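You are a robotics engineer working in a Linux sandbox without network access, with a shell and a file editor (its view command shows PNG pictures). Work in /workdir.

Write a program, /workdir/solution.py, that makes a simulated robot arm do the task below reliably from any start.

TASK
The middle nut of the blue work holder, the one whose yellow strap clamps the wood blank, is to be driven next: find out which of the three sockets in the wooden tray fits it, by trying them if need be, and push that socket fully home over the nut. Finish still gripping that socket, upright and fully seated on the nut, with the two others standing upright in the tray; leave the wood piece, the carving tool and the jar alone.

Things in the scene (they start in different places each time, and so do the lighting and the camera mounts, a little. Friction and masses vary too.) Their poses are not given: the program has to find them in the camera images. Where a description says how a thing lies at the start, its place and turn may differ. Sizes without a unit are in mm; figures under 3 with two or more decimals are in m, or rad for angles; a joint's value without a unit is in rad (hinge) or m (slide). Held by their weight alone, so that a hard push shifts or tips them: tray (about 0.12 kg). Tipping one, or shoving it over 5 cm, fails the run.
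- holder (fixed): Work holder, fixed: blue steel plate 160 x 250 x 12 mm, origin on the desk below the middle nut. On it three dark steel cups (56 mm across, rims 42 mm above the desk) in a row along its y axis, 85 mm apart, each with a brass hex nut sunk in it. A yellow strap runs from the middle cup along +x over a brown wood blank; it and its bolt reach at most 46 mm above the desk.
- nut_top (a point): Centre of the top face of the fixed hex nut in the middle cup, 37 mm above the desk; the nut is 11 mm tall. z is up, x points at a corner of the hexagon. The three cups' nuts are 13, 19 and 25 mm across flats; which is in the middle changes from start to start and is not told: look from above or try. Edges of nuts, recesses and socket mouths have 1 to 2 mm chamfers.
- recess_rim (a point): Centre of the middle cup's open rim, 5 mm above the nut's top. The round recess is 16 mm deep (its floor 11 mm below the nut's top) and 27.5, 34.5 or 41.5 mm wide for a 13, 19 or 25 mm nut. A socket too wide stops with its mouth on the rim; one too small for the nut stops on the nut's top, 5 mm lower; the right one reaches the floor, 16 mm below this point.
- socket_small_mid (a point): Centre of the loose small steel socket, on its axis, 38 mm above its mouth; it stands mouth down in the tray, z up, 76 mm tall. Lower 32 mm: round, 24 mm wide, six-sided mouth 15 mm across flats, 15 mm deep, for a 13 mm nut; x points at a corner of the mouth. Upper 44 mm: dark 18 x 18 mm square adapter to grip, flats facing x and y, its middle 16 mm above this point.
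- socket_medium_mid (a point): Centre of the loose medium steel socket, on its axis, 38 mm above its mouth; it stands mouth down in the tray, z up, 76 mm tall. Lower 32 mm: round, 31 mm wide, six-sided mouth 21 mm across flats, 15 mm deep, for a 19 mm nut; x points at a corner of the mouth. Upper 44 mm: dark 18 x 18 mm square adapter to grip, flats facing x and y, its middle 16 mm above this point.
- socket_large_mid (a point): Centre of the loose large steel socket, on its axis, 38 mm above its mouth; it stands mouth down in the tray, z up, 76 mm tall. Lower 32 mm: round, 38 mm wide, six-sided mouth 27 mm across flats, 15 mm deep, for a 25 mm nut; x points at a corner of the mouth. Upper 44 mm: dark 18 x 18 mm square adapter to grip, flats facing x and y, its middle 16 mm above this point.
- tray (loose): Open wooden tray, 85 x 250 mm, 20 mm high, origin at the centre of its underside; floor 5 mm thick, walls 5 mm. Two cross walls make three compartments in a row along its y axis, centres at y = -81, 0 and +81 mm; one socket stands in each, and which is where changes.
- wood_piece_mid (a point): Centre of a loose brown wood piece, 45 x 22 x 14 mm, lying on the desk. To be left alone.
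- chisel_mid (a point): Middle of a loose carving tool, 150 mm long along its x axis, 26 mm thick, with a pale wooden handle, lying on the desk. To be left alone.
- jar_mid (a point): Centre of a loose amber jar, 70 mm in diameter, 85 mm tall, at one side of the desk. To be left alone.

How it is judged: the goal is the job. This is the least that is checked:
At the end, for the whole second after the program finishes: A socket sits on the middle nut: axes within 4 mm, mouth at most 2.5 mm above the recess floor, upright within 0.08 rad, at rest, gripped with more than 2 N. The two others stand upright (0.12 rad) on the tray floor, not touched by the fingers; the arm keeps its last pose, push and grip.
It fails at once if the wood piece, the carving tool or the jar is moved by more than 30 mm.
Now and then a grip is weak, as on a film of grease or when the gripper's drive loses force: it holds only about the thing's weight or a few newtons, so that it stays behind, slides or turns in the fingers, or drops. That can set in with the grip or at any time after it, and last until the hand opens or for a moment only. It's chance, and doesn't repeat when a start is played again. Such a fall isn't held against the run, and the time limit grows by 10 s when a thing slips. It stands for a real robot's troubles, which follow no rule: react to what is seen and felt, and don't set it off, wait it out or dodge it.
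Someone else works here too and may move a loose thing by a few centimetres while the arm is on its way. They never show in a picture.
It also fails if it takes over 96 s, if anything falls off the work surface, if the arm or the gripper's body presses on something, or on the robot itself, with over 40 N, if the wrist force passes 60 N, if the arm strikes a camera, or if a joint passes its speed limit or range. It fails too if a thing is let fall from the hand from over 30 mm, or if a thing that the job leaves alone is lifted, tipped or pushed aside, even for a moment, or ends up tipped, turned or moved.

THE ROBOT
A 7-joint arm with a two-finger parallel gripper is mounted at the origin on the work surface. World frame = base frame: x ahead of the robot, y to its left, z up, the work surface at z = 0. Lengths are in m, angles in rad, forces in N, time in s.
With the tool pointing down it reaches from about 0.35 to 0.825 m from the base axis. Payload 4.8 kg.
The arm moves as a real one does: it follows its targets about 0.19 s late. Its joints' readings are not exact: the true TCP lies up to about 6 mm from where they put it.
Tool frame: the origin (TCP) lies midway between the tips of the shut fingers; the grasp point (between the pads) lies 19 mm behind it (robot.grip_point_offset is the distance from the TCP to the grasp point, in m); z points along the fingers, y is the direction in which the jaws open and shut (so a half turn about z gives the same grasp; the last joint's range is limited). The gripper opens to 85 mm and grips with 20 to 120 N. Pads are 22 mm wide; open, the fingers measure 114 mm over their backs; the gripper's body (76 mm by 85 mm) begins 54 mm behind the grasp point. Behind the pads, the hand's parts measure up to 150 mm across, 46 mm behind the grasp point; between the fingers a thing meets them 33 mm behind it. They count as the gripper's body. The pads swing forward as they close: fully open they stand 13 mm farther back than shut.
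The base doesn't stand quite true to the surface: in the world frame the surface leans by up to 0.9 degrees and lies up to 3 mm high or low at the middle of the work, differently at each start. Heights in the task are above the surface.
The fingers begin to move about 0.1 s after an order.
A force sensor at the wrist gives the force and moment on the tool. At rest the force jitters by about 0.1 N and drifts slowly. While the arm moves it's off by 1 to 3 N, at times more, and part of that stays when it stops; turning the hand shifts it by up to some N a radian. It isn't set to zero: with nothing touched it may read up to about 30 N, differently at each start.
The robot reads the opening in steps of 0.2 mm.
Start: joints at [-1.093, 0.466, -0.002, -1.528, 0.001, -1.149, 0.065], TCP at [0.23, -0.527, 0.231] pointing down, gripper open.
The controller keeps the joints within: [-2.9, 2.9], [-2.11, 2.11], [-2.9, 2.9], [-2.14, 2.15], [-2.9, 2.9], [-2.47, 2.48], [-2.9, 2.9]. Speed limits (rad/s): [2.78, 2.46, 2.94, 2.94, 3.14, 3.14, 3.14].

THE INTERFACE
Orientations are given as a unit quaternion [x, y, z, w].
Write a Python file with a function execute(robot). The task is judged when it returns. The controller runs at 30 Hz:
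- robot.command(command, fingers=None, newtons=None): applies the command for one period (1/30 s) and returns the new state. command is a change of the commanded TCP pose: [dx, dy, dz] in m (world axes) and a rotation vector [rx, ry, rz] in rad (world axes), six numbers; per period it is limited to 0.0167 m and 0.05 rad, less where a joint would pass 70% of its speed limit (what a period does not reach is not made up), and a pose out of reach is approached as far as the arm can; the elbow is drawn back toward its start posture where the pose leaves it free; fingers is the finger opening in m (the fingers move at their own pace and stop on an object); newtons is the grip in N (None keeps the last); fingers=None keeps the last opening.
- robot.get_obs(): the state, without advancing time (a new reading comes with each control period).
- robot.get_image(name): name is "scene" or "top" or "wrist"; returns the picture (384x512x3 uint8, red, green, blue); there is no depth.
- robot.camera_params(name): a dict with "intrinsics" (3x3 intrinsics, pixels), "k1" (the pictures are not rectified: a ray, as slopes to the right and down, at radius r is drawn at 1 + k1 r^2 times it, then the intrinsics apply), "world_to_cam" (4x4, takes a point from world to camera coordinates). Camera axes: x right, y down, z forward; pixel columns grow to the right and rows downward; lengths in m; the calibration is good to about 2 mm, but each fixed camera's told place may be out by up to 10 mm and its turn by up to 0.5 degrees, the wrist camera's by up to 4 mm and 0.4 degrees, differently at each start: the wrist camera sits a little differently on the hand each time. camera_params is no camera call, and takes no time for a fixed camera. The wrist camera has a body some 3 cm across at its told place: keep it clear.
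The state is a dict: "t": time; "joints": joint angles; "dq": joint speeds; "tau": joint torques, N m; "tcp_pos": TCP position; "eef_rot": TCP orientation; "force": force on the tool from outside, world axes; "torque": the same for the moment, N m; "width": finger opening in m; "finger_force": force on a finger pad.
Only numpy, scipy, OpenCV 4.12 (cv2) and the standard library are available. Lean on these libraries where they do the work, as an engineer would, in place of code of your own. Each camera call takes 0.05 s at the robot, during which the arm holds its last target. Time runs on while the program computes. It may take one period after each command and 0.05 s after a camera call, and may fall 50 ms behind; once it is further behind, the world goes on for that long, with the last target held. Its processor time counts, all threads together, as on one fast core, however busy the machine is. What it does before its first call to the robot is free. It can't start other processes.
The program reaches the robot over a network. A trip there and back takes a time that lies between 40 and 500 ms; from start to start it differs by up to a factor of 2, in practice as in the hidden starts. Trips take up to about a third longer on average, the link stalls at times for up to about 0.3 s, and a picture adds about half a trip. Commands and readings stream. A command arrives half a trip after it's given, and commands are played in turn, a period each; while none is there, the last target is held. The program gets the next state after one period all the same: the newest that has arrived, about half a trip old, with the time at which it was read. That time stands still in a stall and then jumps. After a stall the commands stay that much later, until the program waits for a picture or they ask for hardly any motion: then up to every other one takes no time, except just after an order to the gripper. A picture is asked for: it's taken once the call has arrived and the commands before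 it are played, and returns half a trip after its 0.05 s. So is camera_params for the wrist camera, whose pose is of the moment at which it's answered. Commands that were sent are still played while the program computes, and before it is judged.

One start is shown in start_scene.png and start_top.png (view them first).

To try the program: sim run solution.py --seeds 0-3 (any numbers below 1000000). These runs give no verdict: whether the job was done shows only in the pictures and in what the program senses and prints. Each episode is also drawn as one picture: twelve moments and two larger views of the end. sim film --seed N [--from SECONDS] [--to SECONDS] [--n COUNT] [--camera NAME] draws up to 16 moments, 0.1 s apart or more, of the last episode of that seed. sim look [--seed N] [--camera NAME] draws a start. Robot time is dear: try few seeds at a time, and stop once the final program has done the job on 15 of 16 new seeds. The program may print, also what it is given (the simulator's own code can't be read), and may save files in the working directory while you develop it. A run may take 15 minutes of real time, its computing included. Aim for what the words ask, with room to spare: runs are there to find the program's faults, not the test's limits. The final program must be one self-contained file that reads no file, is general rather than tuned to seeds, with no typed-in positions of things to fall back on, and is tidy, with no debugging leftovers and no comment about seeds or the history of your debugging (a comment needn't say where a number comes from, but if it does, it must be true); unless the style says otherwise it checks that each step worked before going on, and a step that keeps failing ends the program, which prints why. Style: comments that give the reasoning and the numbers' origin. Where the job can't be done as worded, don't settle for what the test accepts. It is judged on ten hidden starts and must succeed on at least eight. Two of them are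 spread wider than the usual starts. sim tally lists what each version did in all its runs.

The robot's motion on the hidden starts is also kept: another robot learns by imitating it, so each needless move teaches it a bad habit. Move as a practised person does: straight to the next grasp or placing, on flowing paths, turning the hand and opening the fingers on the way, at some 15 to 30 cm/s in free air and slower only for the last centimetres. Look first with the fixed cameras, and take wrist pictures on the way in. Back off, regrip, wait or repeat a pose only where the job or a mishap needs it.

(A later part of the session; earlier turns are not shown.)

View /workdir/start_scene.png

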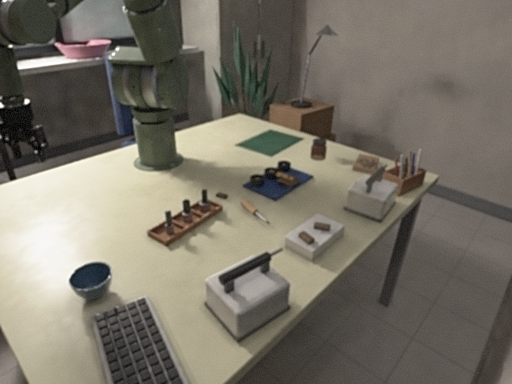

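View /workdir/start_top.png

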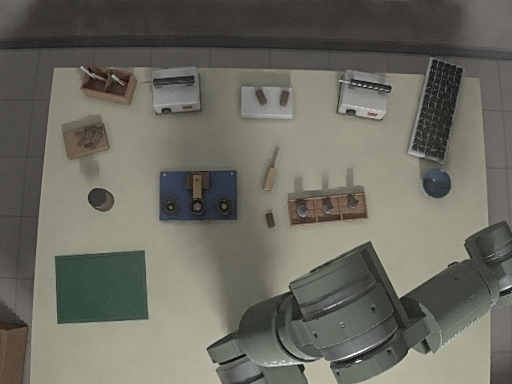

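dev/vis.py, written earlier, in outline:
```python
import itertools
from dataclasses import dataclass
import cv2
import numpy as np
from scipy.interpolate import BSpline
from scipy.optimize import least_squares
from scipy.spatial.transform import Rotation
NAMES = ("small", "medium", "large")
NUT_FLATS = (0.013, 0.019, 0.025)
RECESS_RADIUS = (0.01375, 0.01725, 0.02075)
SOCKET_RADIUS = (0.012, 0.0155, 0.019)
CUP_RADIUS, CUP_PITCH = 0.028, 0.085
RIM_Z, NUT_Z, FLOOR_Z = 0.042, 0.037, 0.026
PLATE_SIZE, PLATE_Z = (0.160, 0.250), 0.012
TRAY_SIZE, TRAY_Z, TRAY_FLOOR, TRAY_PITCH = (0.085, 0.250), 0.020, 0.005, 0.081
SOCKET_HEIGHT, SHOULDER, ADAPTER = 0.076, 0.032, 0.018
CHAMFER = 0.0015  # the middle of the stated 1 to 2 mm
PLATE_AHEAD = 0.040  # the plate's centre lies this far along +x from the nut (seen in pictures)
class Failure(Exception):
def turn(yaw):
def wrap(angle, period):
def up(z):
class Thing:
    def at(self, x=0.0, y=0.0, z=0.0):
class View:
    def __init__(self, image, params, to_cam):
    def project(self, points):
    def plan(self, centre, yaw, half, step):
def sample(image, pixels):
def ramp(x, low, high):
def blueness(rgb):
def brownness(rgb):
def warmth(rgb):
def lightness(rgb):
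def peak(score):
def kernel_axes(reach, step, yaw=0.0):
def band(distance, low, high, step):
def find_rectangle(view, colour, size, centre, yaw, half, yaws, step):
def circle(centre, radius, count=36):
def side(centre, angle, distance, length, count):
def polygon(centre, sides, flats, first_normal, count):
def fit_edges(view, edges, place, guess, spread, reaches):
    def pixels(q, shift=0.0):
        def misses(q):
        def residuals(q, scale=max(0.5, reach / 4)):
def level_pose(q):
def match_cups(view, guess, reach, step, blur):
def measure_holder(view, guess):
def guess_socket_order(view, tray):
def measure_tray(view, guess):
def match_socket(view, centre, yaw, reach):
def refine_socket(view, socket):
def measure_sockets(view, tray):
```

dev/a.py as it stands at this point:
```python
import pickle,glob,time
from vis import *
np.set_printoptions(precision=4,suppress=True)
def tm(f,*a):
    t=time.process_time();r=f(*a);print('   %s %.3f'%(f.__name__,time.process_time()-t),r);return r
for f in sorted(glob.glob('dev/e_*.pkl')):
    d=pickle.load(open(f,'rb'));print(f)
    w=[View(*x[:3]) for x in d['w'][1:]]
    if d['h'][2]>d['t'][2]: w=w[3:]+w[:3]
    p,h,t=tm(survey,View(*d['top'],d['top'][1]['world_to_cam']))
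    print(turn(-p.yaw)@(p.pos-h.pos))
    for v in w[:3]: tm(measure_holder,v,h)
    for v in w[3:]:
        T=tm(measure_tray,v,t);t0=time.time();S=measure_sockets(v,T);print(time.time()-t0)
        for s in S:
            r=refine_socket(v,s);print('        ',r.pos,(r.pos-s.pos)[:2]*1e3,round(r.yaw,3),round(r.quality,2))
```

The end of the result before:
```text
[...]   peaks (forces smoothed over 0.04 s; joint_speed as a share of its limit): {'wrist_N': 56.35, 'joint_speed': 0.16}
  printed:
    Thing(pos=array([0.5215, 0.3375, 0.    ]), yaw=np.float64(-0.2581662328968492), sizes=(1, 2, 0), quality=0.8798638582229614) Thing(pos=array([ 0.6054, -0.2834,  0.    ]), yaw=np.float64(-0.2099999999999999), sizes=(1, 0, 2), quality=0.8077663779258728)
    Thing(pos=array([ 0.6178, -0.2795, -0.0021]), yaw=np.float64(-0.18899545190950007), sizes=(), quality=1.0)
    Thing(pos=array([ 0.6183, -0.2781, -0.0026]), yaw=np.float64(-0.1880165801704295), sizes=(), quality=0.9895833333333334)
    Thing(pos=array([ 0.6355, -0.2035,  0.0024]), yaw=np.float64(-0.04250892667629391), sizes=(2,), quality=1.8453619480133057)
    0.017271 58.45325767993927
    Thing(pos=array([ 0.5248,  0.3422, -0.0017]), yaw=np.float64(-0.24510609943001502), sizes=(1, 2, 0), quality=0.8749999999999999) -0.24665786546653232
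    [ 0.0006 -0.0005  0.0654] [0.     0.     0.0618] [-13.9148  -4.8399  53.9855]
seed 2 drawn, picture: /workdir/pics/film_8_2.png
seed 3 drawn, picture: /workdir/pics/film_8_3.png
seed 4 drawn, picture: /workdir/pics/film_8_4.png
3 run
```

```bash
cd /workdir; cat > dev/b.py <<'E'
import pickle,glob
from vis import *
np.set_printoptions(precision=2,suppress=True,linewidth=150)
d=pickle.load(open(glob.glob('dev/g_*')[0],'rb'));L=d['log'];i=d['i'];f0=L[i-1][2]['force'];m0=L[i-1][2]['torque']
for p,q,o in L[i-40::3]: print('%.2f'%o['t'],(p-d['H'])*1e3,(o['tcp_pos']-d['H'])*1e3,o['force']-f0,o['torque']-m0,round(o['width']*1e3,1),round(o['finger_force'],1))
print()
for p,q,o in L:
    if 4.4<o['t']<7.5 and int(o['t']*30)%4==0 or 9<o['t']<11.8: print('%.2f'%o['t'],(p-o['tcp_pos'])*1e3,(Rotation.from_quat(q)*Rotation.from_quat(o['eef_rot']).inv()).as_rotvec()*1e3,o['force'],round(o['width']*1e3,1),round(o['finger_force'],1))
w=[cv2.resize(x[0][104:384,140:460],None,fx=2,fy=2,interpolation=cv2.INTER_CUBIC) for x in d['w'][2:]]
cv2.imwrite('dev/m.png',(255*(np.vstack([np.hstack(w[:3]),np.hstack(w[3:])])[...,::-1]/255)**.7).astype('u1'))
E
python3 dev/b.py
```

View /workdir/dev/m.png

View /workdir/pics/film_8_3.png

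```text
13.82 [-31.72   3.62 108.54] [-37.33   4.35 112.1 ] [0.07 0.11 0.11] [-0.   -0.   -0.01] 17.3 58.5
13.92 [-18.58   2.12 100.86] [-37.34   4.41 112.06] [-0.01  0.18  0.29] [ 0.01  0.01 -0.  ] 17.3 58.5
14.02 [-5.44  0.62 93.18] [-36.7    4.91 111.96] [-0.39 -0.05  0.84] [-0.03  0.04 -0.01] 17.3 58.5
14.12 [ 0.  0. 90.] [-31.49   5.95 110.4 ] [-0.88  1.8   0.33] [0.07 0.12 0.  ] 17.3 58.5
14.22 [ 0.  0. 90.] [-19.45   3.85 105.13] [-0.    0.05  0.86] [ 0.01  0.   -0.01] 17.3 58.5
14.32 [ 0.  0. 90.] [-8.54  1.45 95.79] [ 0.47  0.02 -0.27] [ 0.01 -0.07 -0.01] 17.3 58.5
14.41 [ 0.  0. 90.] [-4.17 -0.86 88.51] [ 1.12 -0.36 -0.3 ] [-0.01 -0.06 -0.  ] 17.3 58.5
14.53 [ 0.  0. 90.] [-2.5  -2.42 85.34] [ 0.12 -0.13  0.61] [-0.02 -0.   -0.01] 17.3 58.5
14.62 [ 0.  0. 90.] [-2.23 -2.17 86.21] [-0.15 -0.01  0.43] [-0.01  0.02 -0.01] 17.3 58.5
14.72 [ 0.  0. 90.] [-1.16 -1.31 88.27] [ 0.09  0.43 -0.06] [ 0.01  0.   -0.  ] 17.3 58.5
14.82 [ 0.  0. 90.] [-0.24 -0.6  90.27] [ 0.06 -0.05  0.21] [0.01 0.   0.01] 17.3 58.5
14.93 [ 0.  0. 90.] [ 0.17 -0.32 91.24] [0.14 0.21 0.23] [-0.   -0.01  0.01] 17.3 58.5
15.02 [ 0.  0. 90.] [ 0.19 -0.29 91.29] [-0.01 -0.05  0.14] [ 0.   -0.01 -0.  ] 17.3 58.5
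15.11 [ 0.  0. 90.] [ 0.19 -0.28 91.31] [0. 0. 0.] [0. 0. 0.] 17.3 58.5
15.47 [ 0.   0.  89.1] [ 0.18 -0.3  91.29] [0.03 0.12 0.23] [-0.01  0.01 -0.  ] 17.3 58.5
15.57 [ 0.   0.  88.2] [ 0.19 -0.32 91.3 ] [0.05 0.1  0.13] [ 0.  0. -0.] 17.3 58.5
15.67 [ 0.   0.  87.3] [ 0.2  -0.3  91.31] [0.23 0.13 0.12] [ 0.    0.01 -0.  ] 17.3 58.5
15.77 [ 0.   0.  86.4] [ 0.21 -0.26 91.33] [-0.09 -0.07  0.19] [0.01 0.01 0.  ] 17.3 58.5
15.88 [ 0.   0.  85.5] [ 0.19 -0.28 91.29] [0.16 0.06 0.41] [-0.  0. -0.] 17.3 58.5
15.97 [ 0.   0.  84.6] [ 0.16 -0.28 90.5 ] [-0.15  0.12  0.21] [ 0.01  0.   -0.  ] 17.3 58.5
16.07 [ 0.   0.  83.7] [ 0.68  0.14 89.06] [-0.29  0.17  0.41] [ 0.    0.01 -0.01] 17.3 58.5
16.17 [ 0.   0.  82.8] [ 0.77  0.27 87.27] [-0.31  0.2   0.3 ] [-0.    0.02 -0.  ] 17.3 58.5
16.27 [ 0.   0.  81.9] [ 0.97  0.42 85.81] [-0.17  0.11 -0.13] [-0.   -0.   -0.01] 17.3 58.5
16.38 [ 0.  0. 81.] [ 1.3   0.7  85.04] [-0.19  0.07  0.2 ] [-0.    0.02 -0.  ] 17.3 58.5
16.48 [ 0.   0.  80.1] [ 1.68  1.03 84.55] [-0.22  0.07  0.54] [ 0.    0.01 -0.01] 17.3 58.5
16.57 [ 0.   0.  79.2] [ 2.2   0.85 84.12] [0.03 0.07 0.25] [0.   0.02 0.01] 17.3 58.5
16.68 [ 0.   0.  78.3] [ 2.78  0.5  83.41] [ 0.07 -0.17  0.34] [-0.01  0.   -0.  ] 17.3 58.5
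16.77 [ 0.   0.  77.4] [ 2.75  0.35 82.45] [0.6  0.33 0.31] [ 0.01 -0.   -0.  ] 17.3 58.5
16.87 [ 0.   0.  76.5] [ 1.69 -0.48 80.76] [-0.1   0.33  0.28] [ 0.01  0.02 -0.  ] 17.3 58.5
16.97 [ 0.   0.  75.6] [ 1.08 -1.07 79.37] [-0.22  0.19  0.32] [-0.    0.02 -0.01] 17.3 58.5
17.07 [ 0.   0.  74.7] [ 1.01 -1.21 78.41] [0.08 0.37 0.27] [0.01 0.01 0.  ] 17.3 58.5
17.18 [ 0.   0.  73.8] [ 1.08 -1.26 77.49] [-0.22  0.22  0.32] [-0.    0.01 -0.01] 17.3 58.5
17.27 [ 0.   0.  72.9] [ 0.98 -1.27 76.59] [-0.03 -0.14  0.42] [ 0.    0.01 -0.  ] 17.3 58.5
17.38 [ 0.  0. 72.] [ 0.68 -0.92 75.66] [0.07 0.38 0.44] [ 0.02  0.02 -0.01] 17.3 58.5
17.47 [ 0.   0.  71.1] [ 0.44 -0.65 74.78] [0.3  0.15 0.26] [0.01 0.01 0.01] 17.3 58.5
17.57 [ 0.   0.  70.2] [ 0.43 -0.58 73.89] [0.02 0.4  0.36] [ 0.    0.01 -0.  ] 17.3 58.5
17.68 [ 0.   0.  69.3] [ 0.39 -0.62 72.9 ] [ 0.35 -0.01  0.54] [-0.03  0.02 -0.01] 17.3 58.5
17.77 [ 0.   0.  68.4] [ 0.41 -0.71 72.04] [0.34 0.11 0.3 ] [-0.01  0.    0.  ] 17.3 58.5
17.88 [ 0.   0.  67.5] [ 0.31 -0.6  71.07] [-0.31 -0.75  0.34] [-0.22  0.02 -0.01] 17.3 58.5
17.97 [ 0.   0.  66.6] [ 0.15 -0.59 70.21] [ 0.03 -0.82  0.67] [-0.26  0.   -0.  ] 17.3 58.6
18.07 [ 0.   0.  65.7] [ 0.14 -0.57 69.3 ] [-0.08 -0.97  0.66] [-0.26  0.06  0.01] 17.3 58.6
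18.17 [ 0.   0.  64.8] [ 0.13 -0.57 68.35] [ 0.06 -1.41  0.68] [-0.35  0.07  0.  ] 17.3 58.6
18.27 [ 0.   0.  63.9] [ 0.13 -0.59 67.47] [-0.16 -2.04  0.54] [-0.45  0.06  0.01] 17.3 58.6
18.37 [ 0.  0. 63.] [ 0.12 -0.57 66.55] [-0.12 -2.47  0.59] [-0.54  0.07  0.01] 17.3 58.6
18.47 [ 0.   0.  62.1] [ 0.15 -0.57 65.67] [-0.5  -1.35  9.48] [-0.48  0.15  0.  ] 17.3 59.9
18.57 [ 0.   0.  61.8] [ 0.33 -0.52 65.54] [-5.62 -1.77 32.4 ] [-0.76  1.35 -0.03] 17.3 62.8
18.68 [ 0.   0.  61.8] [ 0.4  -0.46 65.54] [-8.76 -3.99 33.39] [-1.27  2.04 -0.05] 17.3 62.9
18.77 [ 0.   0.  61.8] [ 0.48 -0.46 65.45] [-12.8   -4.08  57.02] [-1.32  2.91 -0.04] 17.3 65.8
18.88 [ 0.   0.  61.8] [ 0.52 -0.5  65.43] [-14.16  -4.75  57.35] [-1.49  3.16 -0.05] 17.3 66.0
18.96 [ 0.   0.  61.8] [ 0.53 -0.47 65.46] [-14.62  -5.11  56.59] [-1.55  3.27 -0.06] 17.3 66.1
19.07 [ 0.   0.  61.8] [ 0.54 -0.43 65.44] [-13.97  -5.41  56.07] [-1.65  3.11 -0.02] 17.3 66.0
19.17 [ 0.   0.  61.8] [ 0.65 -0.46 65.46] [-13.69  -5.23  54.28] [-1.58  3.07  0.01] 17.3 65.9
19.27 [ 0.   0.  61.8] [ 0.68 -0.46 65.47] [-13.78  -5.23  54.23] [-1.56  3.1   0.  ] 17.3 65.9
19.37 [ 0.   0.  61.8] [ 0.68 -0.47 65.47] [-13.68  -5.04  54.12] [-1.55  3.1   0.01] 17.3 65.9
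19.48 [ 0.   0.  61.8] [ 0.66 -0.48 65.47] [-13.66  -5.1   54.11] [-1.55  3.1  -0.  ] 17.3 65.9

4.43 [-0.09  0.6  -0.74] [ 0.57  1.35 -0.42] [-12.24  -1.37  -3.83] 45.0 0.0
4.67 [-0.18  0.56 -0.79] [ 0.57  1.5  -0.02] [-12.3   -1.23  -3.89] 45.0 0.0
4.80 [-0.17  0.41 -0.62] [ 0.37  1.29 -0.12] [-12.34  -1.46  -3.93] 45.0 0.0
4.83 [-0.16  0.4  -0.59] [ 0.33  1.24 -0.1 ] [-12.15  -1.31  -3.92] 45.0 0.0
4.94 [-0.15  0.39 -0.56] [ 0.27  1.22 -0.09] [-12.19  -1.3   -3.73] 45.0 0.0
5.07 [-0.17  0.4  -0.64] [ 0.28  1.35 -0.04] [-12.44  -1.13  -4.04] 45.0 0.0
5.21 [-0.18  0.46 -0.72] [0.33 1.48 0.04] [-12.22  -1.16  -3.94] 45.0 0.0
5.47 [-0.18  0.45 -0.67] [0.29 1.46 0.04] [-12.27  -1.17  -3.94] 45.0 0.0
6.16 [ 0.21  0.95 -0.87] [0.16 1.36 1.23] [-12.24  -1.19  -4.17] 45.0 0.0
6.29 [ 8.73 13.98 -6.45] [ 0.21  1.38 30.03] [-12.31  -1.24  -3.92] 45.0 0.0
6.42 [ 24.17  37.35 -16.82] [ 0.24  1.3  81.67] [-12.68  -1.72  -4.23] 45.0 0.0
6.56 [ 36.65  53.58 -24.51] [ -1.32  -2.   120.64] [-12.25  -1.52  -3.47] 45.0 0.0
6.80 [ 19.04  27.58 -16.55] [-2.39 -1.16 63.77] [-12.57   0.05  -4.74] 45.0 0.0
6.83 [ 16.19  22.92 -19.06] [-2.86 -1.54 53.85] [-12.09  -0.38  -4.09] 45.0 0.0
6.96 [  5.62   5.35 -38.49] [-3.98 -3.81 15.89] [-11.34  -0.61  -3.79] 45.0 0.0
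7.22 [ -8.39   1.38 -40.64] [ 1.75 18.79  0.55] [-11.93  -1.65  -3.11] 45.0 0.0
7.36 [ -3.69   1.76 -14.57] [0.4  6.91 1.41] [-11.75  -1.67  -4.38] 45.0 0.0
9.03 [-0.8   0.65 30.3 ] [ 0.66  2.9  -0.3 ] [-13.23  -0.6   -0.49] 17.3 59.3
9.07 [-0.87  0.71 38.25] [ 0.76  3.01 -0.51] [-12.46  -1.26  -4.94] 17.3 58.5
9.10 [-0.98  0.64 46.44] [ 0.49  3.3  -0.38] [-12.26  -1.4   -6.02] 17.3 58.4
9.14 [-0.34  0.16 54.48] [-0.82  1.39 -0.14] [-11.3   -1.82  -6.48] 17.3 58.5
9.17 [ 0.68 -0.2  61.93] [-1.9  -1.59 -0.  ] [-12.46  -1.33  -6.5 ] 17.3 58.5
9.21 [ 2.45 -0.7  67.34] [-3.42 -6.89  0.03] [-12.53  -0.92  -7.21] 17.3 58.5
9.23 [ 3.22 -0.89 71.93] [-4.08 -9.29  0.08] [-12.13  -1.59  -7.89] 17.3 58.5
9.27 [ 3.85 -0.95 73.65] [ -4.53 -11.43   0.13] [-11.87  -1.63  -8.01] 17.3 58.5
9.30 [ 3.95 -0.91 72.77] [ -4.54 -12.11   0.09] [-12.09  -0.9   -7.75] 17.3 58.5
9.34 [ 3.49 -0.58 67.55] [ -3.93 -11.18   0.29] [-12.17  -1.24  -6.76] 17.3 58.5
9.37 [ 3.   -0.32 63.76] [-3.3  -9.88  0.36] [-11.82  -1.05  -6.7 ] 17.3 58.5
9.41 [ 2.01  0.21 53.89] [-1.97 -7.01  0.55] [-11.97  -0.52  -6.5 ] 17.3 58.5
9.43 [ 1.37  0.66 47.33] [-1.09 -5.08  0.63] [-12.67  -0.57  -6.67] 17.3 58.5
9.47 [ 0.28  1.55 36.6 ] [ 0.38 -1.7   0.72] [-11.38  -0.63  -5.11] 17.3 58.5
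9.51 [-0.68  2.48 28.37] [1.56 1.16 0.57] [-12.02  -1.75  -5.46] 17.3 58.5
9.54 [-1.66  3.63 20.85] [2.66 3.94 0.4 ] [-12.11  -1.48  -4.28] 17.3 58.5
9.57 [-2.55  4.95 14.25] [3.58 6.36 0.13] [-12.01  -1.39  -4.09] 17.3 58.5
9.60 [-3.2   6.35 10.02] [ 4.09  7.73 -0.26] [-12.2   -1.15  -4.72] 17.3 58.5
9.64 [-3.94  8.03  4.54] [ 4.69  9.45 -0.67] [-11.6   -1.19  -4.35] 17.3 58.5
9.67 [-4.45  9.71  2.19] [ 4.76  9.89 -1.23] [-11.82  -1.29  -4.45] 17.3 58.5
9.71 [-4.68 11.48 -0.2 ] [ 4.42  9.53 -1.65] [-12.07  -1.54  -4.66] 17.3 58.5
9.73 [-4.86 13.44 -0.88] [ 3.98  8.62 -2.22] [-12.2   -1.58  -5.24] 17.3 58.5
9.77 [-4.87 15.35 -1.05] [ 3.1   6.92 -3.03] [-12.65  -1.57  -6.05] 17.3 58.5
9.79 [-5.3  17.39 -1.13] [ 2.42  5.97 -4.26] [-12.6   -1.83  -6.48] 17.3 58.5
9.84 [-6.1  18.76 -1.21] [ 1.32  5.31 -6.43] [-12.56  -1.66  -6.3 ] 17.3 58.5
9.87 [-7.14 20.8  -1.3 ] [ 0.77  5.31 -8.5 ] [-12.48  -2.1   -5.86] 17.3 58.5
9.91 [-8.57 22.07 -1.42] [-0.07  5.53 -9.42] [-12.87  -1.77  -6.15] 17.3 58.5
9.93 [-9.85 24.06 -1.54] [ -0.67   5.61 -10.36] [-11.41  -2.04  -5.8 ] 17.3 58.5
9.97 [-10.78  25.58  -1.41] [ -1.49   4.79 -11.72] [-11.6   -2.22  -5.96] 17.3 58.5
10.01 [-10.64  26.67  -0.92] [ -2.35   2.14 -12.48] [-11.71  -1.68  -5.89] 17.3 58.5
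10.04 [-10.01  28.38  -0.46] [ -2.9   -0.99 -13.13] [-12.7   -1.76  -6.81] 17.3 58.5
10.07 [-9.37 30.22 -0.03] [ -3.12  -3.46 -13.63] [-13.02  -1.7   -6.51] 17.3 58.5
10.10 [-9.56 32.9   0.1 ] [ -2.89  -4.02 -14.38] [-12.67  -1.26  -6.84] 17.3 58.5
10.13 [-9.63 34.98  0.18] [ -2.53  -4.13 -14.84] [-12.32  -1.54  -6.45] 17.3 58.5
10.17 [-9.76 37.07 -0.01] [ -2.09  -4.07 -15.27] [-12.22  -1.72  -6.35] 17.3 58.5
10.20 [-10.05  39.09  -0.45] [ -1.69  -3.69 -15.85] [-12.19  -0.87  -6.16] 17.3 58.5
10.22 [-10.78  41.87  -1.  ] [ -1.37  -3.07 -16.84] [-12.15  -0.9   -6.14] 17.3 58.5
10.27 [-11.28  42.96  -1.85] [ -0.86  -1.67 -17.12] [-12.27  -1.26  -6.66] 17.3 58.5
10.31 [-11.88  43.87  -2.67] [ -0.46  -0.16 -17.47] [-12.02  -1.74  -6.45] 17.3 58.5
10.34 [-12.61  45.61  -3.33] [ -0.18   0.9  -18.14] [-12.16  -1.85  -6.68] 17.3 58.5
10.38 [-13.34  47.35  -3.89] [  0.08   1.87 -18.74] [-12.35  -1.44  -6.87] 17.3 58.5
10.40 [-14.2   50.08  -4.22] [  0.19   2.32 -19.84] [-12.46  -0.76  -6.27] 17.3 58.5
10.44 [-14.45  50.62  -4.47] [  0.35   2.76 -20.09] [-12.19  -1.19  -6.36] 17.3 58.5
10.47 [-14.9   52.19  -4.56] [  0.37   2.9  -20.63] [-12.46  -1.76  -6.69] 17.3 58.5
10.50 [-15.6   54.91  -4.61] [  0.32   2.79 -21.66] [-12.92  -1.91  -6.78] 17.3 58.5
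10.53 [-15.93  56.43  -4.51] [  0.33   2.58 -22.25] [-12.45  -1.91  -6.79] 17.3 58.5
10.57 [-16.22  57.94  -4.39] [  0.28   2.26 -22.74] [-11.94  -1.76  -6.45] 17.3 58.5
10.61 [-16.13  57.97  -4.08] [  0.16   1.81 -22.73] [-12.43  -1.66  -6.44] 17.3 58.5
10.63 [-16.83  60.66  -4.06] [  0.13   1.61 -23.83] [-12.98  -2.05  -6.77] 17.3 58.5
10.68 [-16.71  60.56  -3.83] [  0.09   1.22 -23.79] [-12.62  -1.56  -5.82] 17.3 58.5
10.70 [-17.4   63.26  -3.86] [  0.09   1.04 -24.92] [-11.96  -1.93  -6.58] 17.3 58.5
10.74 [-17.25  62.96  -3.7 ] [  0.05   0.75 -24.84] [-12.49  -2.68  -6.83] 17.3 58.5
10.78 [-17.57  64.09  -3.74] [  0.     0.72 -25.26] [-12.04  -2.21  -7.14] 17.3 58.5
10.80 [-18.29  66.8   -3.88] [  0.04   0.72 -26.31] [-11.86  -2.16  -6.52] 17.3 58.5
10.83 [-18.59  67.89  -3.96] [  0.08   0.76 -26.71] [-11.78  -1.82  -6.89] 17.3 58.5
10.88 [-18.45  67.25  -4.  ] [  0.09   0.81 -26.52] [-12.66  -1.51  -6.55] 17.3 58.5
10.90 [-19.19  69.86  -4.19] [  0.11   0.95 -27.53] [-13.02  -1.61  -6.36] 17.3 58.5
10.93 [-19.46  70.75  -4.31] [  0.13   1.07 -27.91] [-11.87  -1.16  -6.4 ] 17.3 58.5
10.97 [-19.69  71.62  -4.41] [  0.13   1.14 -28.19] [-11.61  -1.39  -5.59] 17.3 58.5
11.01 [-19.43  70.64  -4.43] [  0.14   1.2  -27.82] [-12.5   -0.85  -5.9 ] 17.3 58.5
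11.03 [-20.1   73.14  -4.6 ] [  0.16   1.25 -28.8 ] [-11.9   -1.05  -5.59] 17.3 58.5
11.07 [-20.28  73.81  -4.69] [  0.19   1.32 -29.07] [-12.34  -0.42  -5.35] 17.3 58.5
11.10 [-20.46  74.42  -4.76] [  0.2    1.4  -29.27] [-12.56  -0.78  -6.4 ] 17.3 58.5
11.13 [-20.56  74.96  -4.79] [  0.18   1.38 -29.47] [-12.11  -1.02  -5.52] 17.3 58.5
11.17 [-20.73  75.42  -4.86] [  0.16   1.47 -29.71] [-12.37  -1.88  -5.83] 17.3 58.5
11.21 [-20.26  73.95  -4.77] [  0.13   1.37 -29.08] [-12.79  -1.57  -6.35] 17.3 58.5
11.23 [-20.86  76.19  -4.91] [  0.18   1.4  -30.09] [-12.51  -1.33  -5.97] 17.3 58.5
11.27 [-20.91  76.5   -4.92] [  0.17   1.35 -30.14] [-12.09  -1.44  -5.82] 17.3 58.5
11.30 [-20.93  76.77  -4.95] [  0.21   1.34 -30.22] [-12.5   -1.43  -6.41] 17.3 58.5
11.33 [-20.95  76.88  -4.95] [  0.16   1.32 -30.37] [-12.96  -1.75  -6.95] 17.3 58.5
11.38 [-20.42  75.03  -4.89] [  0.18   1.33 -29.7 ] [-13.61  -0.82  -6.64] 17.3 58.5
11.40 [-20.94  77.07  -4.98] [  0.21   1.3  -30.41] [-12.44  -0.66  -6.7 ] 17.3 58.5
11.44 [-20.36  75.05  -4.89] [  0.18   1.29 -29.73] [-12.42  -0.66  -6.35] 17.3 58.5
11.47 [-20.85  76.91  -4.98] [  0.18   1.29 -30.54] [-11.81  -1.23  -6.95] 17.3 58.5
11.50 [-20.76  76.78  -4.98] [  0.21   1.26 -30.48] [-10.99  -1.26  -7.04] 17.3 58.5
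11.54 [-20.13  74.59  -4.87] [  0.19   1.23 -29.63] [-12.72  -0.42  -7.14] 17.3 58.5
11.57 [-20.    74.31  -4.86] [  0.22   1.19 -29.63] [-12.38  -1.45  -7.19] 17.3 58.5
11.61 [-19.89  74.    -4.86] [  0.23   1.21 -29.48] [-12.74  -1.1   -6.35] 17.3 58.5
11.63 [-20.29  75.52  -4.92] [  0.22   1.22 -30.21] [-12.2   -1.85  -7.15] 17.3 58.5
11.67 [-20.1   75.08  -4.89] [  0.25   1.13 -30.04] [-11.56  -0.95  -6.64] 17.3 58.5
11.70 [-19.92  74.54  -4.85] [  0.21   1.12 -29.85] [-12.26  -0.92  -7.15] 17.3 58.5
11.73 [-19.71  73.96  -4.82] [  0.25   1.07 -29.7 ] [-12.38  -0.5   -6.71] 17.3 58.5
11.77 [-19.51  73.28  -4.82] [  0.23   1.13 -29.48] [-12.09  -1.35  -7.  ] 17.3 58.5
```

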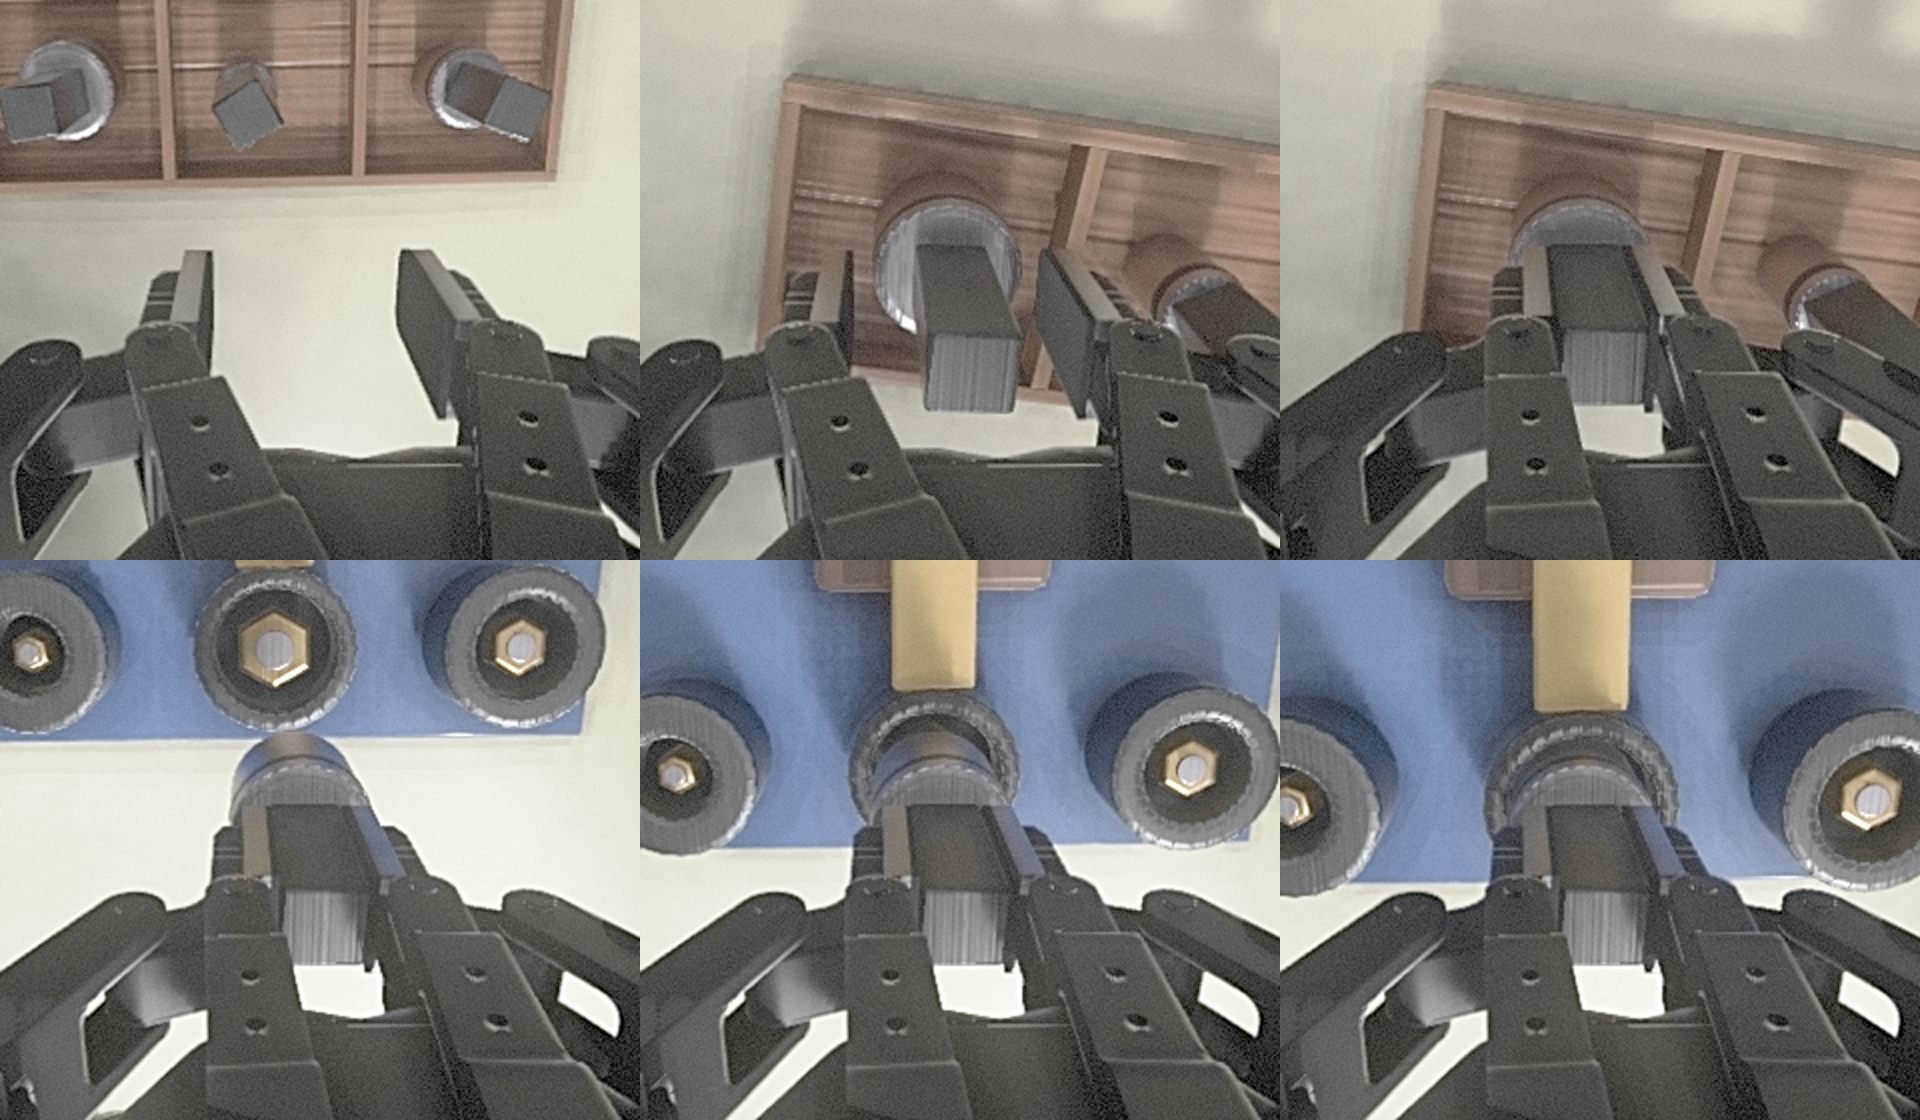

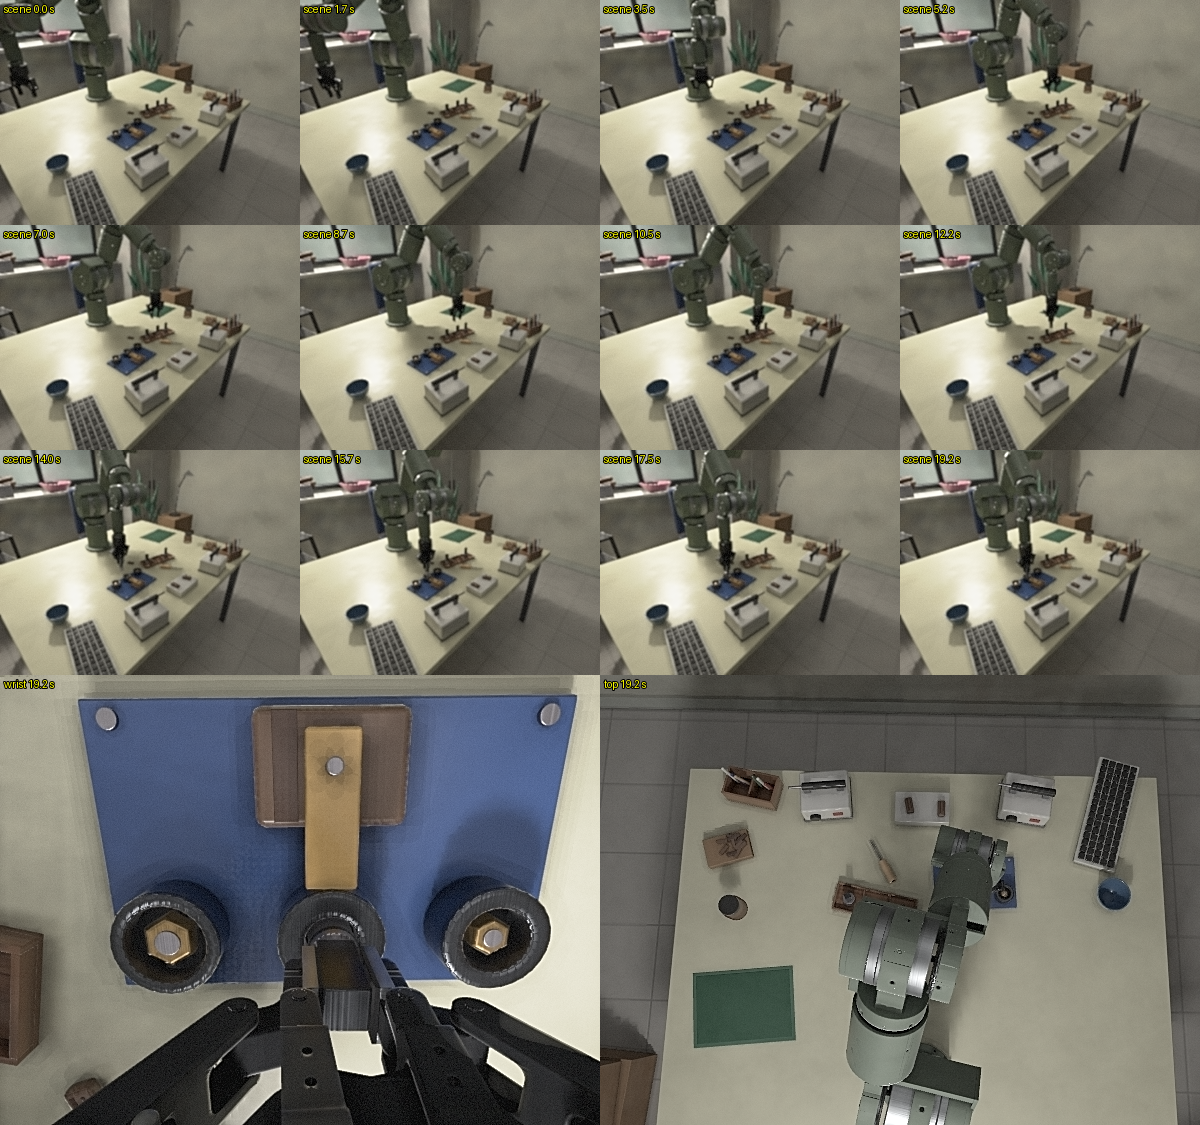

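```bash
cd /workdir; cat > dev/held.py <<'E'


# ---------------------------------------------------------------- the socket in the hand

FLIP = np.diag([1.0, -1.0, -1.0])  # from a socket's axes (z up) to the tool's (z down)


def held_pose(tool, held):
    """The world (rotation, mouth) of a socket held at (x, y, hang, swing): its mouth in the
    tool frame, and its turn about the jaw axis, the only one that flat pads leave open."""
    rotation = tool[:3, :3] @ Rotation.from_rotvec([0, held[3], 0]).as_matrix() @ FLIP
    return rotation, tool[:3, 3] + tool[:3, :3] @ held[:3]


def measure_held(view, tool, size, expected):
    """Where the socket sits in the fingers, from the front of its mouth and the front and back
    edges of its top, all seen against the desk. Returns None if it is nowhere to be seen."""
    colour = np.log(view.image + 20)
    points, normals = circle(up(0.001), SOCKET_RADIUS[size], 60)
    front = normals[:, 0] > 0.3
    top = up(SOCKET_HEIGHT - 0.0003)
    edges = [(points[front], normals[front], colour[..., 1], 1, 0.0002),
             (*side(top, np.pi, ADAPTER / 2, 0.009, 10), colour[..., 1], 1, 0.0001),
             (*side(top, 0.0, ADAPTER / 2, 0.009, 6), colour, 0, 0.0003)]
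    spread = np.array([0.003, 0.004, 0.003, 0.015])
    return fit_edges(view, edges, lambda q: held_pose(tool, q), expected, spread, (10, 4, 2))
E
cat > dev/ctl.py <<'E'


# ---------------------------------------------------------------- the arm

DT = 1 / 30
CRUISE, TURN_RATE = 0.27, 1.0  # m/s and rad/s; a period allows 0.5 and 1.5


def pointing_down(yaw):
    return Rotation.from_matrix(turn(yaw) @ FLIP)


class Arm:
    """Keeps the commanded pose (commands are only changes of it) and the newest state."""

    def __init__(self, robot):
        self.robot = robot
        self.camera = robot.camera_params("wrist")
        self.state = robot.get_obs()
        self.pos, self.rot = np.array(self.state["tcp_pos"]), Rotation.from_quat(self.state["eef_rot"])
        # With the mount known, later pictures need no second trip to ask for the camera's pose.
        self.tool_to_cam = self.camera["world_to_cam"] @ self.tool

    @property
    def tool(self):
        pose = np.eye(4)
        pose[:3, :3] = Rotation.from_quat(self.state["eef_rot"]).as_matrix()
        pose[:3, 3] = self.state["tcp_pos"]
        return pose

    def step(self, pos, rot, fingers=None, newtons=None):
        change = np.r_[pos - self.pos, (rot * self.rot.inv()).as_rotvec()]
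        self.state = self.robot.command(change, fingers, newtons)
        self.pos, self.rot = np.array(pos), rot

    def hold(self, periods=1, fingers=None, newtons=None):
        for _ in range(periods):
            self.step(self.pos, self.rot, fingers, newtons)

    def follow(self, waypoints, fingers=None, blend=0.6):
        """Go through (position, rotation, speed) waypoints. Averaging the straight legs over
        blend seconds rounds the corners and eases the start and the stop."""
        start = self.rot
        poses, times = [np.r_[self.pos, 0, 0, 0]], [0.0]
        for pos, rot, speed in waypoints:
            pose = np.r_[pos, (rot * start.inv()).as_rotvec()]
            leg = pose - poses[-1]
            times.append(times[-1] + max(np.linalg.norm(leg[:3]) / speed, np.linalg.norm(leg[3:]) / TURN_RATE, DT))
            poses.append(pose)
        window = np.hanning(round(blend / DT) + 2)[1:-1]
        clock = np.arange(2 - len(window), np.ceil(times[-1] / DT) + len(window)) * DT
        path = [np.convolve(np.interp(clock, times, axis), window / window.sum(), "valid")
                for axis in np.transpose(poses)]
        for pose in np.transpose(path):
            self.step(pose[:3], Rotation.from_rotvec(pose[3:]) * start, fingers)

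    def look(self):
        self.hold(5)  # the arm follows 0.19 s late; the picture itself takes 0.05 s
        image = self.robot.get_image("wrist")
        self.state = self.robot.get_obs()
        return View(image, self.camera, self.tool_to_cam @ np.linalg.inv(self.tool))

    def grip(self):
        """Close the fingers, and tell whether they bear firmly on an adapter's flats."""
        for _ in range(45):
            self.hold(1, 0.0, GRIP)
            if self.gripping():
                break
        return self.gripping()

    def gripping(self):
        return abs(self.state["width"] - ADAPTER) < 0.003 and self.state["finger_force"] > GRIP / 2


GRIP = 60.0
OPENING = 0.048
HANG = 0.039
PUSH = 12.0


def press(arm, mouth_of, target, bias):
    """Lower until stopped"""
    history = []
    touched = False
    for _ in range(450):
        force = arm.state["force"] - bias
        mouth = mouth_of()
        lead = arm.state["tcp_pos"][2] - arm.pos[2]
        speed = np.clip(0.00006 * (PUSH - force[2]), -0.003, 0.002) if force[2] > 3 else 0.005 if lead < 0.0018 else 0.001
        lateral = np.linalg.norm(force[:2])
        touched |= lateral > 3 or force[2] > 3
        if touched:
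            drift = 0.0001 * force[:2] * max(0, 1 - 2 / max(lateral, 1e-6))
        else:
            drift = 1.0 * (target[:2] - mouth[:2])
        arm.step(arm.pos + DT * np.r_[np.clip(drift, -0.002, 0.002), -speed], arm.rot)
        history.append((mouth[2], force[2]))
        recent = np.array(history[-12:])
        if len(recent) == 12 and recent[:, 1].min() > PUSH / 2 and np.ptp(recent[:, 0]) < 0.0003:
            break
        if mouth[2] < target[2] - 0.012:
            break
    return mouth[2] - target[2]


def execute(robot):
    np.set_printoptions(precision=4,suppress=True)
    params = robot.camera_params("top")
    top = View(robot.get_image("top"), params, params["world_to_cam"])
    arm = Arm(robot)
    plate, holder, tray = survey(top)
    print(holder, tray)
    size = holder.sizes[1]
    slot = (tray.sizes.index(size) - 1) * TRAY_PITCH
    arm.follow([(tray.at(x=-0.02, y=0.55 * slot, z=0.135), pointing_down(tray.yaw), CRUISE)], OPENING, 0.9)
    view = arm.look()
    tray = measure_tray(view, tray)
    sockets = measure_sockets(view, tray)
    socket = refine_socket(view, sockets[size])
    print(tray, socket, [round(wrap(s.yaw - tray.yaw, np.pi / 2), 2) for s in sockets], [round(s.quality,2) for s in sockets])
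    rot = pointing_down(tray.yaw + wrap(socket.yaw - tray.yaw, np.pi / 2))
    arm.follow([(socket.at(z=SOCKET_HEIGHT + 0.03), rot, 0.15), (socket.at(z=HANG + 0.012), rot, 0.12), (socket.at(z=HANG), rot, 0.05)], blend=0.5)
    arm.hold(2)
    print(arm.grip(), arm.state['t'])
    held = np.r_[(np.linalg.inv(arm.tool) @ np.r_[socket.pos, 1])[:3], 0.0]
    rot2 = pointing_down(holder.yaw)
    arm.follow([(socket.at(z=HANG + 0.10), rot, 0.18), (holder.at(x=-0.055, z=0.075 + HANG), rot2, CRUISE)])
    view = arm.look()
    holder, corner = measure_holder(view, holder)
    q, shares = measure_held(view, arm.tool, size, held)
    print(holder, corner - holder.yaw, held, q, shares, arm.state['width'], arm.state['finger_force'])
    if not arm.gripping(): return
    held = q
    bias = arm.state["force"]
    rot = pointing_down(holder.yaw)
    off = rot.apply(held[:3])
    arm.follow([(holder.at(z=0.064) - off, rot, 0.12), (holder.at(z=0.047) - off, rot, 0.03)], blend=0.5)
    for k in range(2):
        gap = press(arm, lambda: held_pose(arm.tool, held)[1], holder.at(z=FLOOR_Z), bias)
        print('gap', gap, arm.state['force'] - bias, arm.state['t'], held_pose(arm.tool, held)[1] - holder.pos)
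        if gap < 0.005 or k: break
        rot = pointing_down(holder.yaw + np.pi / 6)
        arm.follow([(arm.pos + up(0.003), arm.rot, 0.02), (arm.pos + up(0.003), rot, 0.02)], blend=0.3)
    arm.look()
E
cat > dev/wrapper.py <<'E'


import pickle, time as _time
_execute = execute
class _Proxy:
    def __init__(s, r):
        s.r = r; s.log = []; s.pics = []; s.params = {}; s.n = 0; s.grip_point_offset = r.grip_point_offset
        s.name = '/workdir/dev/runs/%d.pkl' % (_time.time() * 10)
    def command(s, c, f=None, n=None):
        o = s.r.command(c, f, n); s.log.append((np.array(c), f, o)); return o
    def get_obs(s): return s.r.get_obs()
    def get_image(s, n):
        im = s.r.get_image(n); s.pics.append((n, im, s.r.get_obs(), len(s.log))); return im
    def camera_params(s, n):
        p = s.r.camera_params(n); s.params[n] = (p, s.r.get_obs()); return p
def execute(robot):
    p = _Proxy(robot); print(p.name)
    try: _execute(p)
    finally: pickle.dump(dict(log=p.log, pics=p.pics, params=p.params), open(p.name, 'wb'))
E
mkdir -p dev/runs; cat dev/vis.py dev/held.py dev/ctl.py dev/wrapper.py > dev/t.py; sim run dev/t.py --seeds 2,3,5,6,7,8 | grep -v drawn
```

```text
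seed 2: ran (25.65 s, 0.44 s of it while the program computed)
  peaks (forces smoothed over 0.04 s; joint_speed as a share of its limit): {'wrist_N': 22.73, 'joint_speed': 0.26}
  printed:
    /workdir/dev/runs/17992175354.pkl
    Thing(pos=array([0.4926, 0.1438, 0.    ]), yaw=np.float64(-0.23999999999999982), sizes=(2, 1, 0), quality=0.648431658744812) Thing(pos=array([ 0.6638, -0.1912,  0.    ]), yaw=np.float64(-0.23999999999999994), sizes=(2, 1, 0), quality=0.8098176717758179)
    Thing(pos=array([ 0.6493, -0.1855, -0.0054]), yaw=np.float64(-0.26494061959679227), sizes=(), quality=1.0) Thing(pos=array([ 0.6495, -0.1847, -0.0004]), yaw=np.float64(-0.772982019868498), sizes=(1,), quality=1.8259060382843018) [np.float64(0.52), np.float64(-0.52), np.float64(0.13)] [1.46, 1.83, 1.82]
    True 6.4583
    Thing(pos=array([ 0.4736,  0.1432, -0.0012]), yaw=np.float64(-0.24788400464019797), sizes=(2, 1, 0), quality=0.8171296296296297) -0.022280924841061395 [-0.0006  0.0006  0.0408  0.    ] [-0.003  -0.0001  0.0446 -0.0052] [1.     1.     0.3333] 0.017271 58.540202379226685
    gap -0.0043975884537144 [-11.1536  -1.6861   8.5116] 23.7333 [0.0011 0.0016 0.0216]
seed 3: ran (21.93 s, 0.57 s of it while the program computed)
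  peaks (forces smoothed over 0.04 s; joint_speed as a share of its limit): {'wrist_N': 26.72, 'joint_speed': 0.26}
  printed:
    /workdir/dev/runs/17992175354.pkl
    Thing(pos=array([ 0.5491, -0.1765,  0.    ]), yaw=np.float64(0.04225038494350229), sizes=(1, 0, 2), quality=1.0212650299072266) Thing(pos=array([0.514 , 0.1294, 0.    ]), yaw=np.float64(-0.2099999999999999), sizes=(1, 0, 2), quality=0.821097731590271)
    Thing(pos=array([ 0.5111,  0.1451, -0.0024]), yaw=np.float64(-0.20018713707490354), sizes=(), quality=0.96875) Thing(pos=array([0.511 , 0.1471, 0.0026]), yaw=np.float64(-0.06483298390430507), sizes=(0,), quality=1.4340871572494507) [np.float64(0.13), np.float64(0.26), np.float64(0.52)] [1.43, 1.68, 2.01]
    True 6.7417
    Thing(pos=array([ 0.5463, -0.1622, -0.003 ]), yaw=np.float64(0.05486868476920996), sizes=(1, 0, 2), quality=0.851851851851852) -0.028566031900156923 [ 0.0033 -0.0021  0.039   0.    ] [ 0.0023 -0.0009  0.0424  0.0135] [1.     1.     0.8333] 0.017271 60.09586572647095
    gap 0.01029441279283206 [-7.2448  1.8315  7.9715] 15.8917 [ 0.002  -0.0006  0.0363]
    gap 0.0037215122075282617 [ 4.142  -3.8978  8.3002] 20.0333 [-0.0024 -0.0001  0.0297]
seed 5: ran (22.64 s, 0.53 s of it while the program computed)
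  peaks (forces smoothed over 0.04 s; joint_speed as a share of its limit): {'wrist_N': 14.0, 'joint_speed': 0.28}
  printed:
    /workdir/dev/runs/17992175354.pkl
    Thing(pos=array([ 0.5231, -0.1864,  0.    ]), yaw=np.float64(-0.13816623289684907), sizes=(0, 1, 2), quality=0.8847223520278931) Thing(pos=array([0.565 , 0.1774, 0.    ]), yaw=np.float64(-0.2699999999999999), sizes=(0, 1, 2), quality=0.7858518958091736)
    Thing(pos=array([ 0.5647,  0.1822, -0.0027]), yaw=np.float64(-0.2713862741724746), sizes=(), quality=0.9583333333333334) Thing(pos=array([0.5609, 0.1774, 0.0023]), yaw=np.float64(0.29105015761304165), sizes=(1,), quality=1.7818593978881836) [np.float64(0.52), np.float64(0.52), np.float64(-0.13)] [1.6, 1.78, 1.82]
    True 7.7917
    Thing(pos=array([ 0.5301, -0.184 , -0.0056]), yaw=np.float64(-0.12724314410769405), sizes=(0, 1, 2), quality=0.8541666666666669) 0.00465402926313363 [ 0.0019 -0.0008  0.0394  0.    ] [ 0.0014 -0.0001  0.042  -0.0041] [1. 1. 1.] 0.017271 60.40636897087097
    gap 0.003882957987452286 [-7.0851  3.6109 12.4825] 20.6 [-0.0012  0.0004  0.0299]
seed 6: ran (21.2 s, 0.5 s of it while the program computed)
  peaks (forces smoothed over 0.04 s; joint_speed as a share of its limit): {'wrist_N': 31.18, 'joint_speed': 0.31}
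  printed:
    /workdir/dev/runs/17992175354.pkl
    Thing(pos=array([0.4721, 0.1993, 0.    ]), yaw=np.float64(-0.0717641631497586), sizes=(2, 1, 0), quality=0.7662584781646729) Thing(pos=array([ 0.52, -0.14,  0.  ]), yaw=np.float64(-0.08999999999999991), sizes=(2, 0, 1), quality=0.6686455011367798)
    Thing(pos=array([ 0.5182, -0.1296,  0.0036]), yaw=np.float64(-0.09569517568358339), sizes=(), quality=0.8645833333333334) Thing(pos=array([ 0.5214, -0.0468,  0.0086]), yaw=np.float64(-0.8523117366822905), sizes=(1,), quality=1.8048945665359497) [np.float64(-0.39), np.float64(-0.79), np.float64(0.52)] [1.35, 1.8, 1.84]
    True 6.8333
    Thing(pos=array([0.469 , 0.2038, 0.0031]), yaw=np.float64(-0.06781564931569367), sizes=(2, 1, 0), quality=0.8217592592592592) -0.009917098439418862 [-0.0008  0.0005  0.0405  0.    ] [-0.0028  0.0006  0.0457 -0.0039] [1.     1.     0.6667] 0.0171 58.477529883384705
    gap 0.009926666913471074 [-1.1324  6.2336  5.2167] 16.4083 [0.0002 0.0007 0.0359]
    gap 0.012212509822795665 [ 4.0378  2.577  29.9871] 19.1083 [ 0.0005 -0.0049  0.0382]
seed 7: ran (22.59 s, 0.48 s of it while the program computed)
  peaks (forces smoothed over 0.04 s; joint_speed as a share of its limit): {'wrist_N': 11.01, 'joint_speed': 0.21}
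  printed:
    /workdir/dev/runs/17992175782.pkl
    Thing(pos=array([ 0.5362, -0.1752,  0.    ]), yaw=np.float64(-0.16225038494350252), sizes=(1, 0, 2), quality=0.9462985992431641) Thing(pos=array([0.494 , 0.1606, 0.    ]), yaw=np.float64(0.18000000000000024), sizes=(0, 2, 1), quality=0.8440073728561401)
    Thing(pos=array([ 0.4856,  0.1706, -0.0023]), yaw=np.float64(0.1932053635153081), sizes=(), quality=0.6979166666666666) Thing(pos=array([0.5045, 0.0828, 0.0027]), yaw=np.float64(0.2065682303830104), sizes=(0,), quality=1.6583300828933716) [np.float64(0.0), np.float64(0.13), np.float64(-0.39)] [1.66, 1.89, 1.76]
    True 7.075
    Thing(pos=array([ 0.5334, -0.1678, -0.0012]), yaw=np.float64(-0.15803733904303063), sizes=(1, 0, 2), quality=0.8773148148148148) 0.010361448546252233 [ 0.0039 -0.0006  0.0389  0.    ] [ 0.0028 -0.0016  0.0417  0.0289] [1. 1. 1.] 0.017271 59.776750802993774
    gap 0.0006030137778925276 [-5.6213  4.5798  9.3888] 20.6083 [-0.0003 -0.0001  0.0266]
seed 8: ran (23.78 s, 0.47 s of it while the program computed)
  peaks (forces smoothed over 0.04 s; joint_speed as a share of its limit): {'wrist_N': 51.63, 'joint_speed': 0.24}
  printed:
    /workdir/dev/runs/17992175792.pkl
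    Thing(pos=array([0.4242, 0.1854, 0.    ]), yaw=np.float64(0.17411771490462336), sizes=(2, 1, 0), quality=0.7913451194763184) Thing(pos=array([ 0.47, -0.21,  0.  ]), yaw=np.float64(-0.08999999999999989), sizes=(2, 0, 1), quality=0.8026516437530518)
    Thing(pos=array([ 0.4686, -0.1961, -0.    ]), yaw=np.float64(-0.07607685770432158), sizes=(), quality=0.8854166666666667) Thing(pos=array([ 0.4729, -0.1178,  0.005 ]), yaw=np.float64(-0.12277472732857424), sizes=(1,), quality=1.8191527128219604) [np.float64(-0.39), np.float64(-0.13), np.float64(-0.13)] [1.59, 1.82, 2.05]
    True 6.4833
    Thing(pos=array([ 0.4146,  0.1934, -0.0017]), yaw=np.float64(0.16934513824510955), sizes=(2, 1, 0), quality=0.8425925925925926) 0.0010924846421471734 [ 0.0031 -0.0003  0.0392  0.    ] [-0.0024 -0.0019  0.0449  0.0146] [1. 1. 1.] 0.017271 58.51681351661682
    gap -0.0042173723596336775 [-4.5462  0.7344 52.7753] 21.775 [-0.0004 -0.0002  0.0218]
6 run
```

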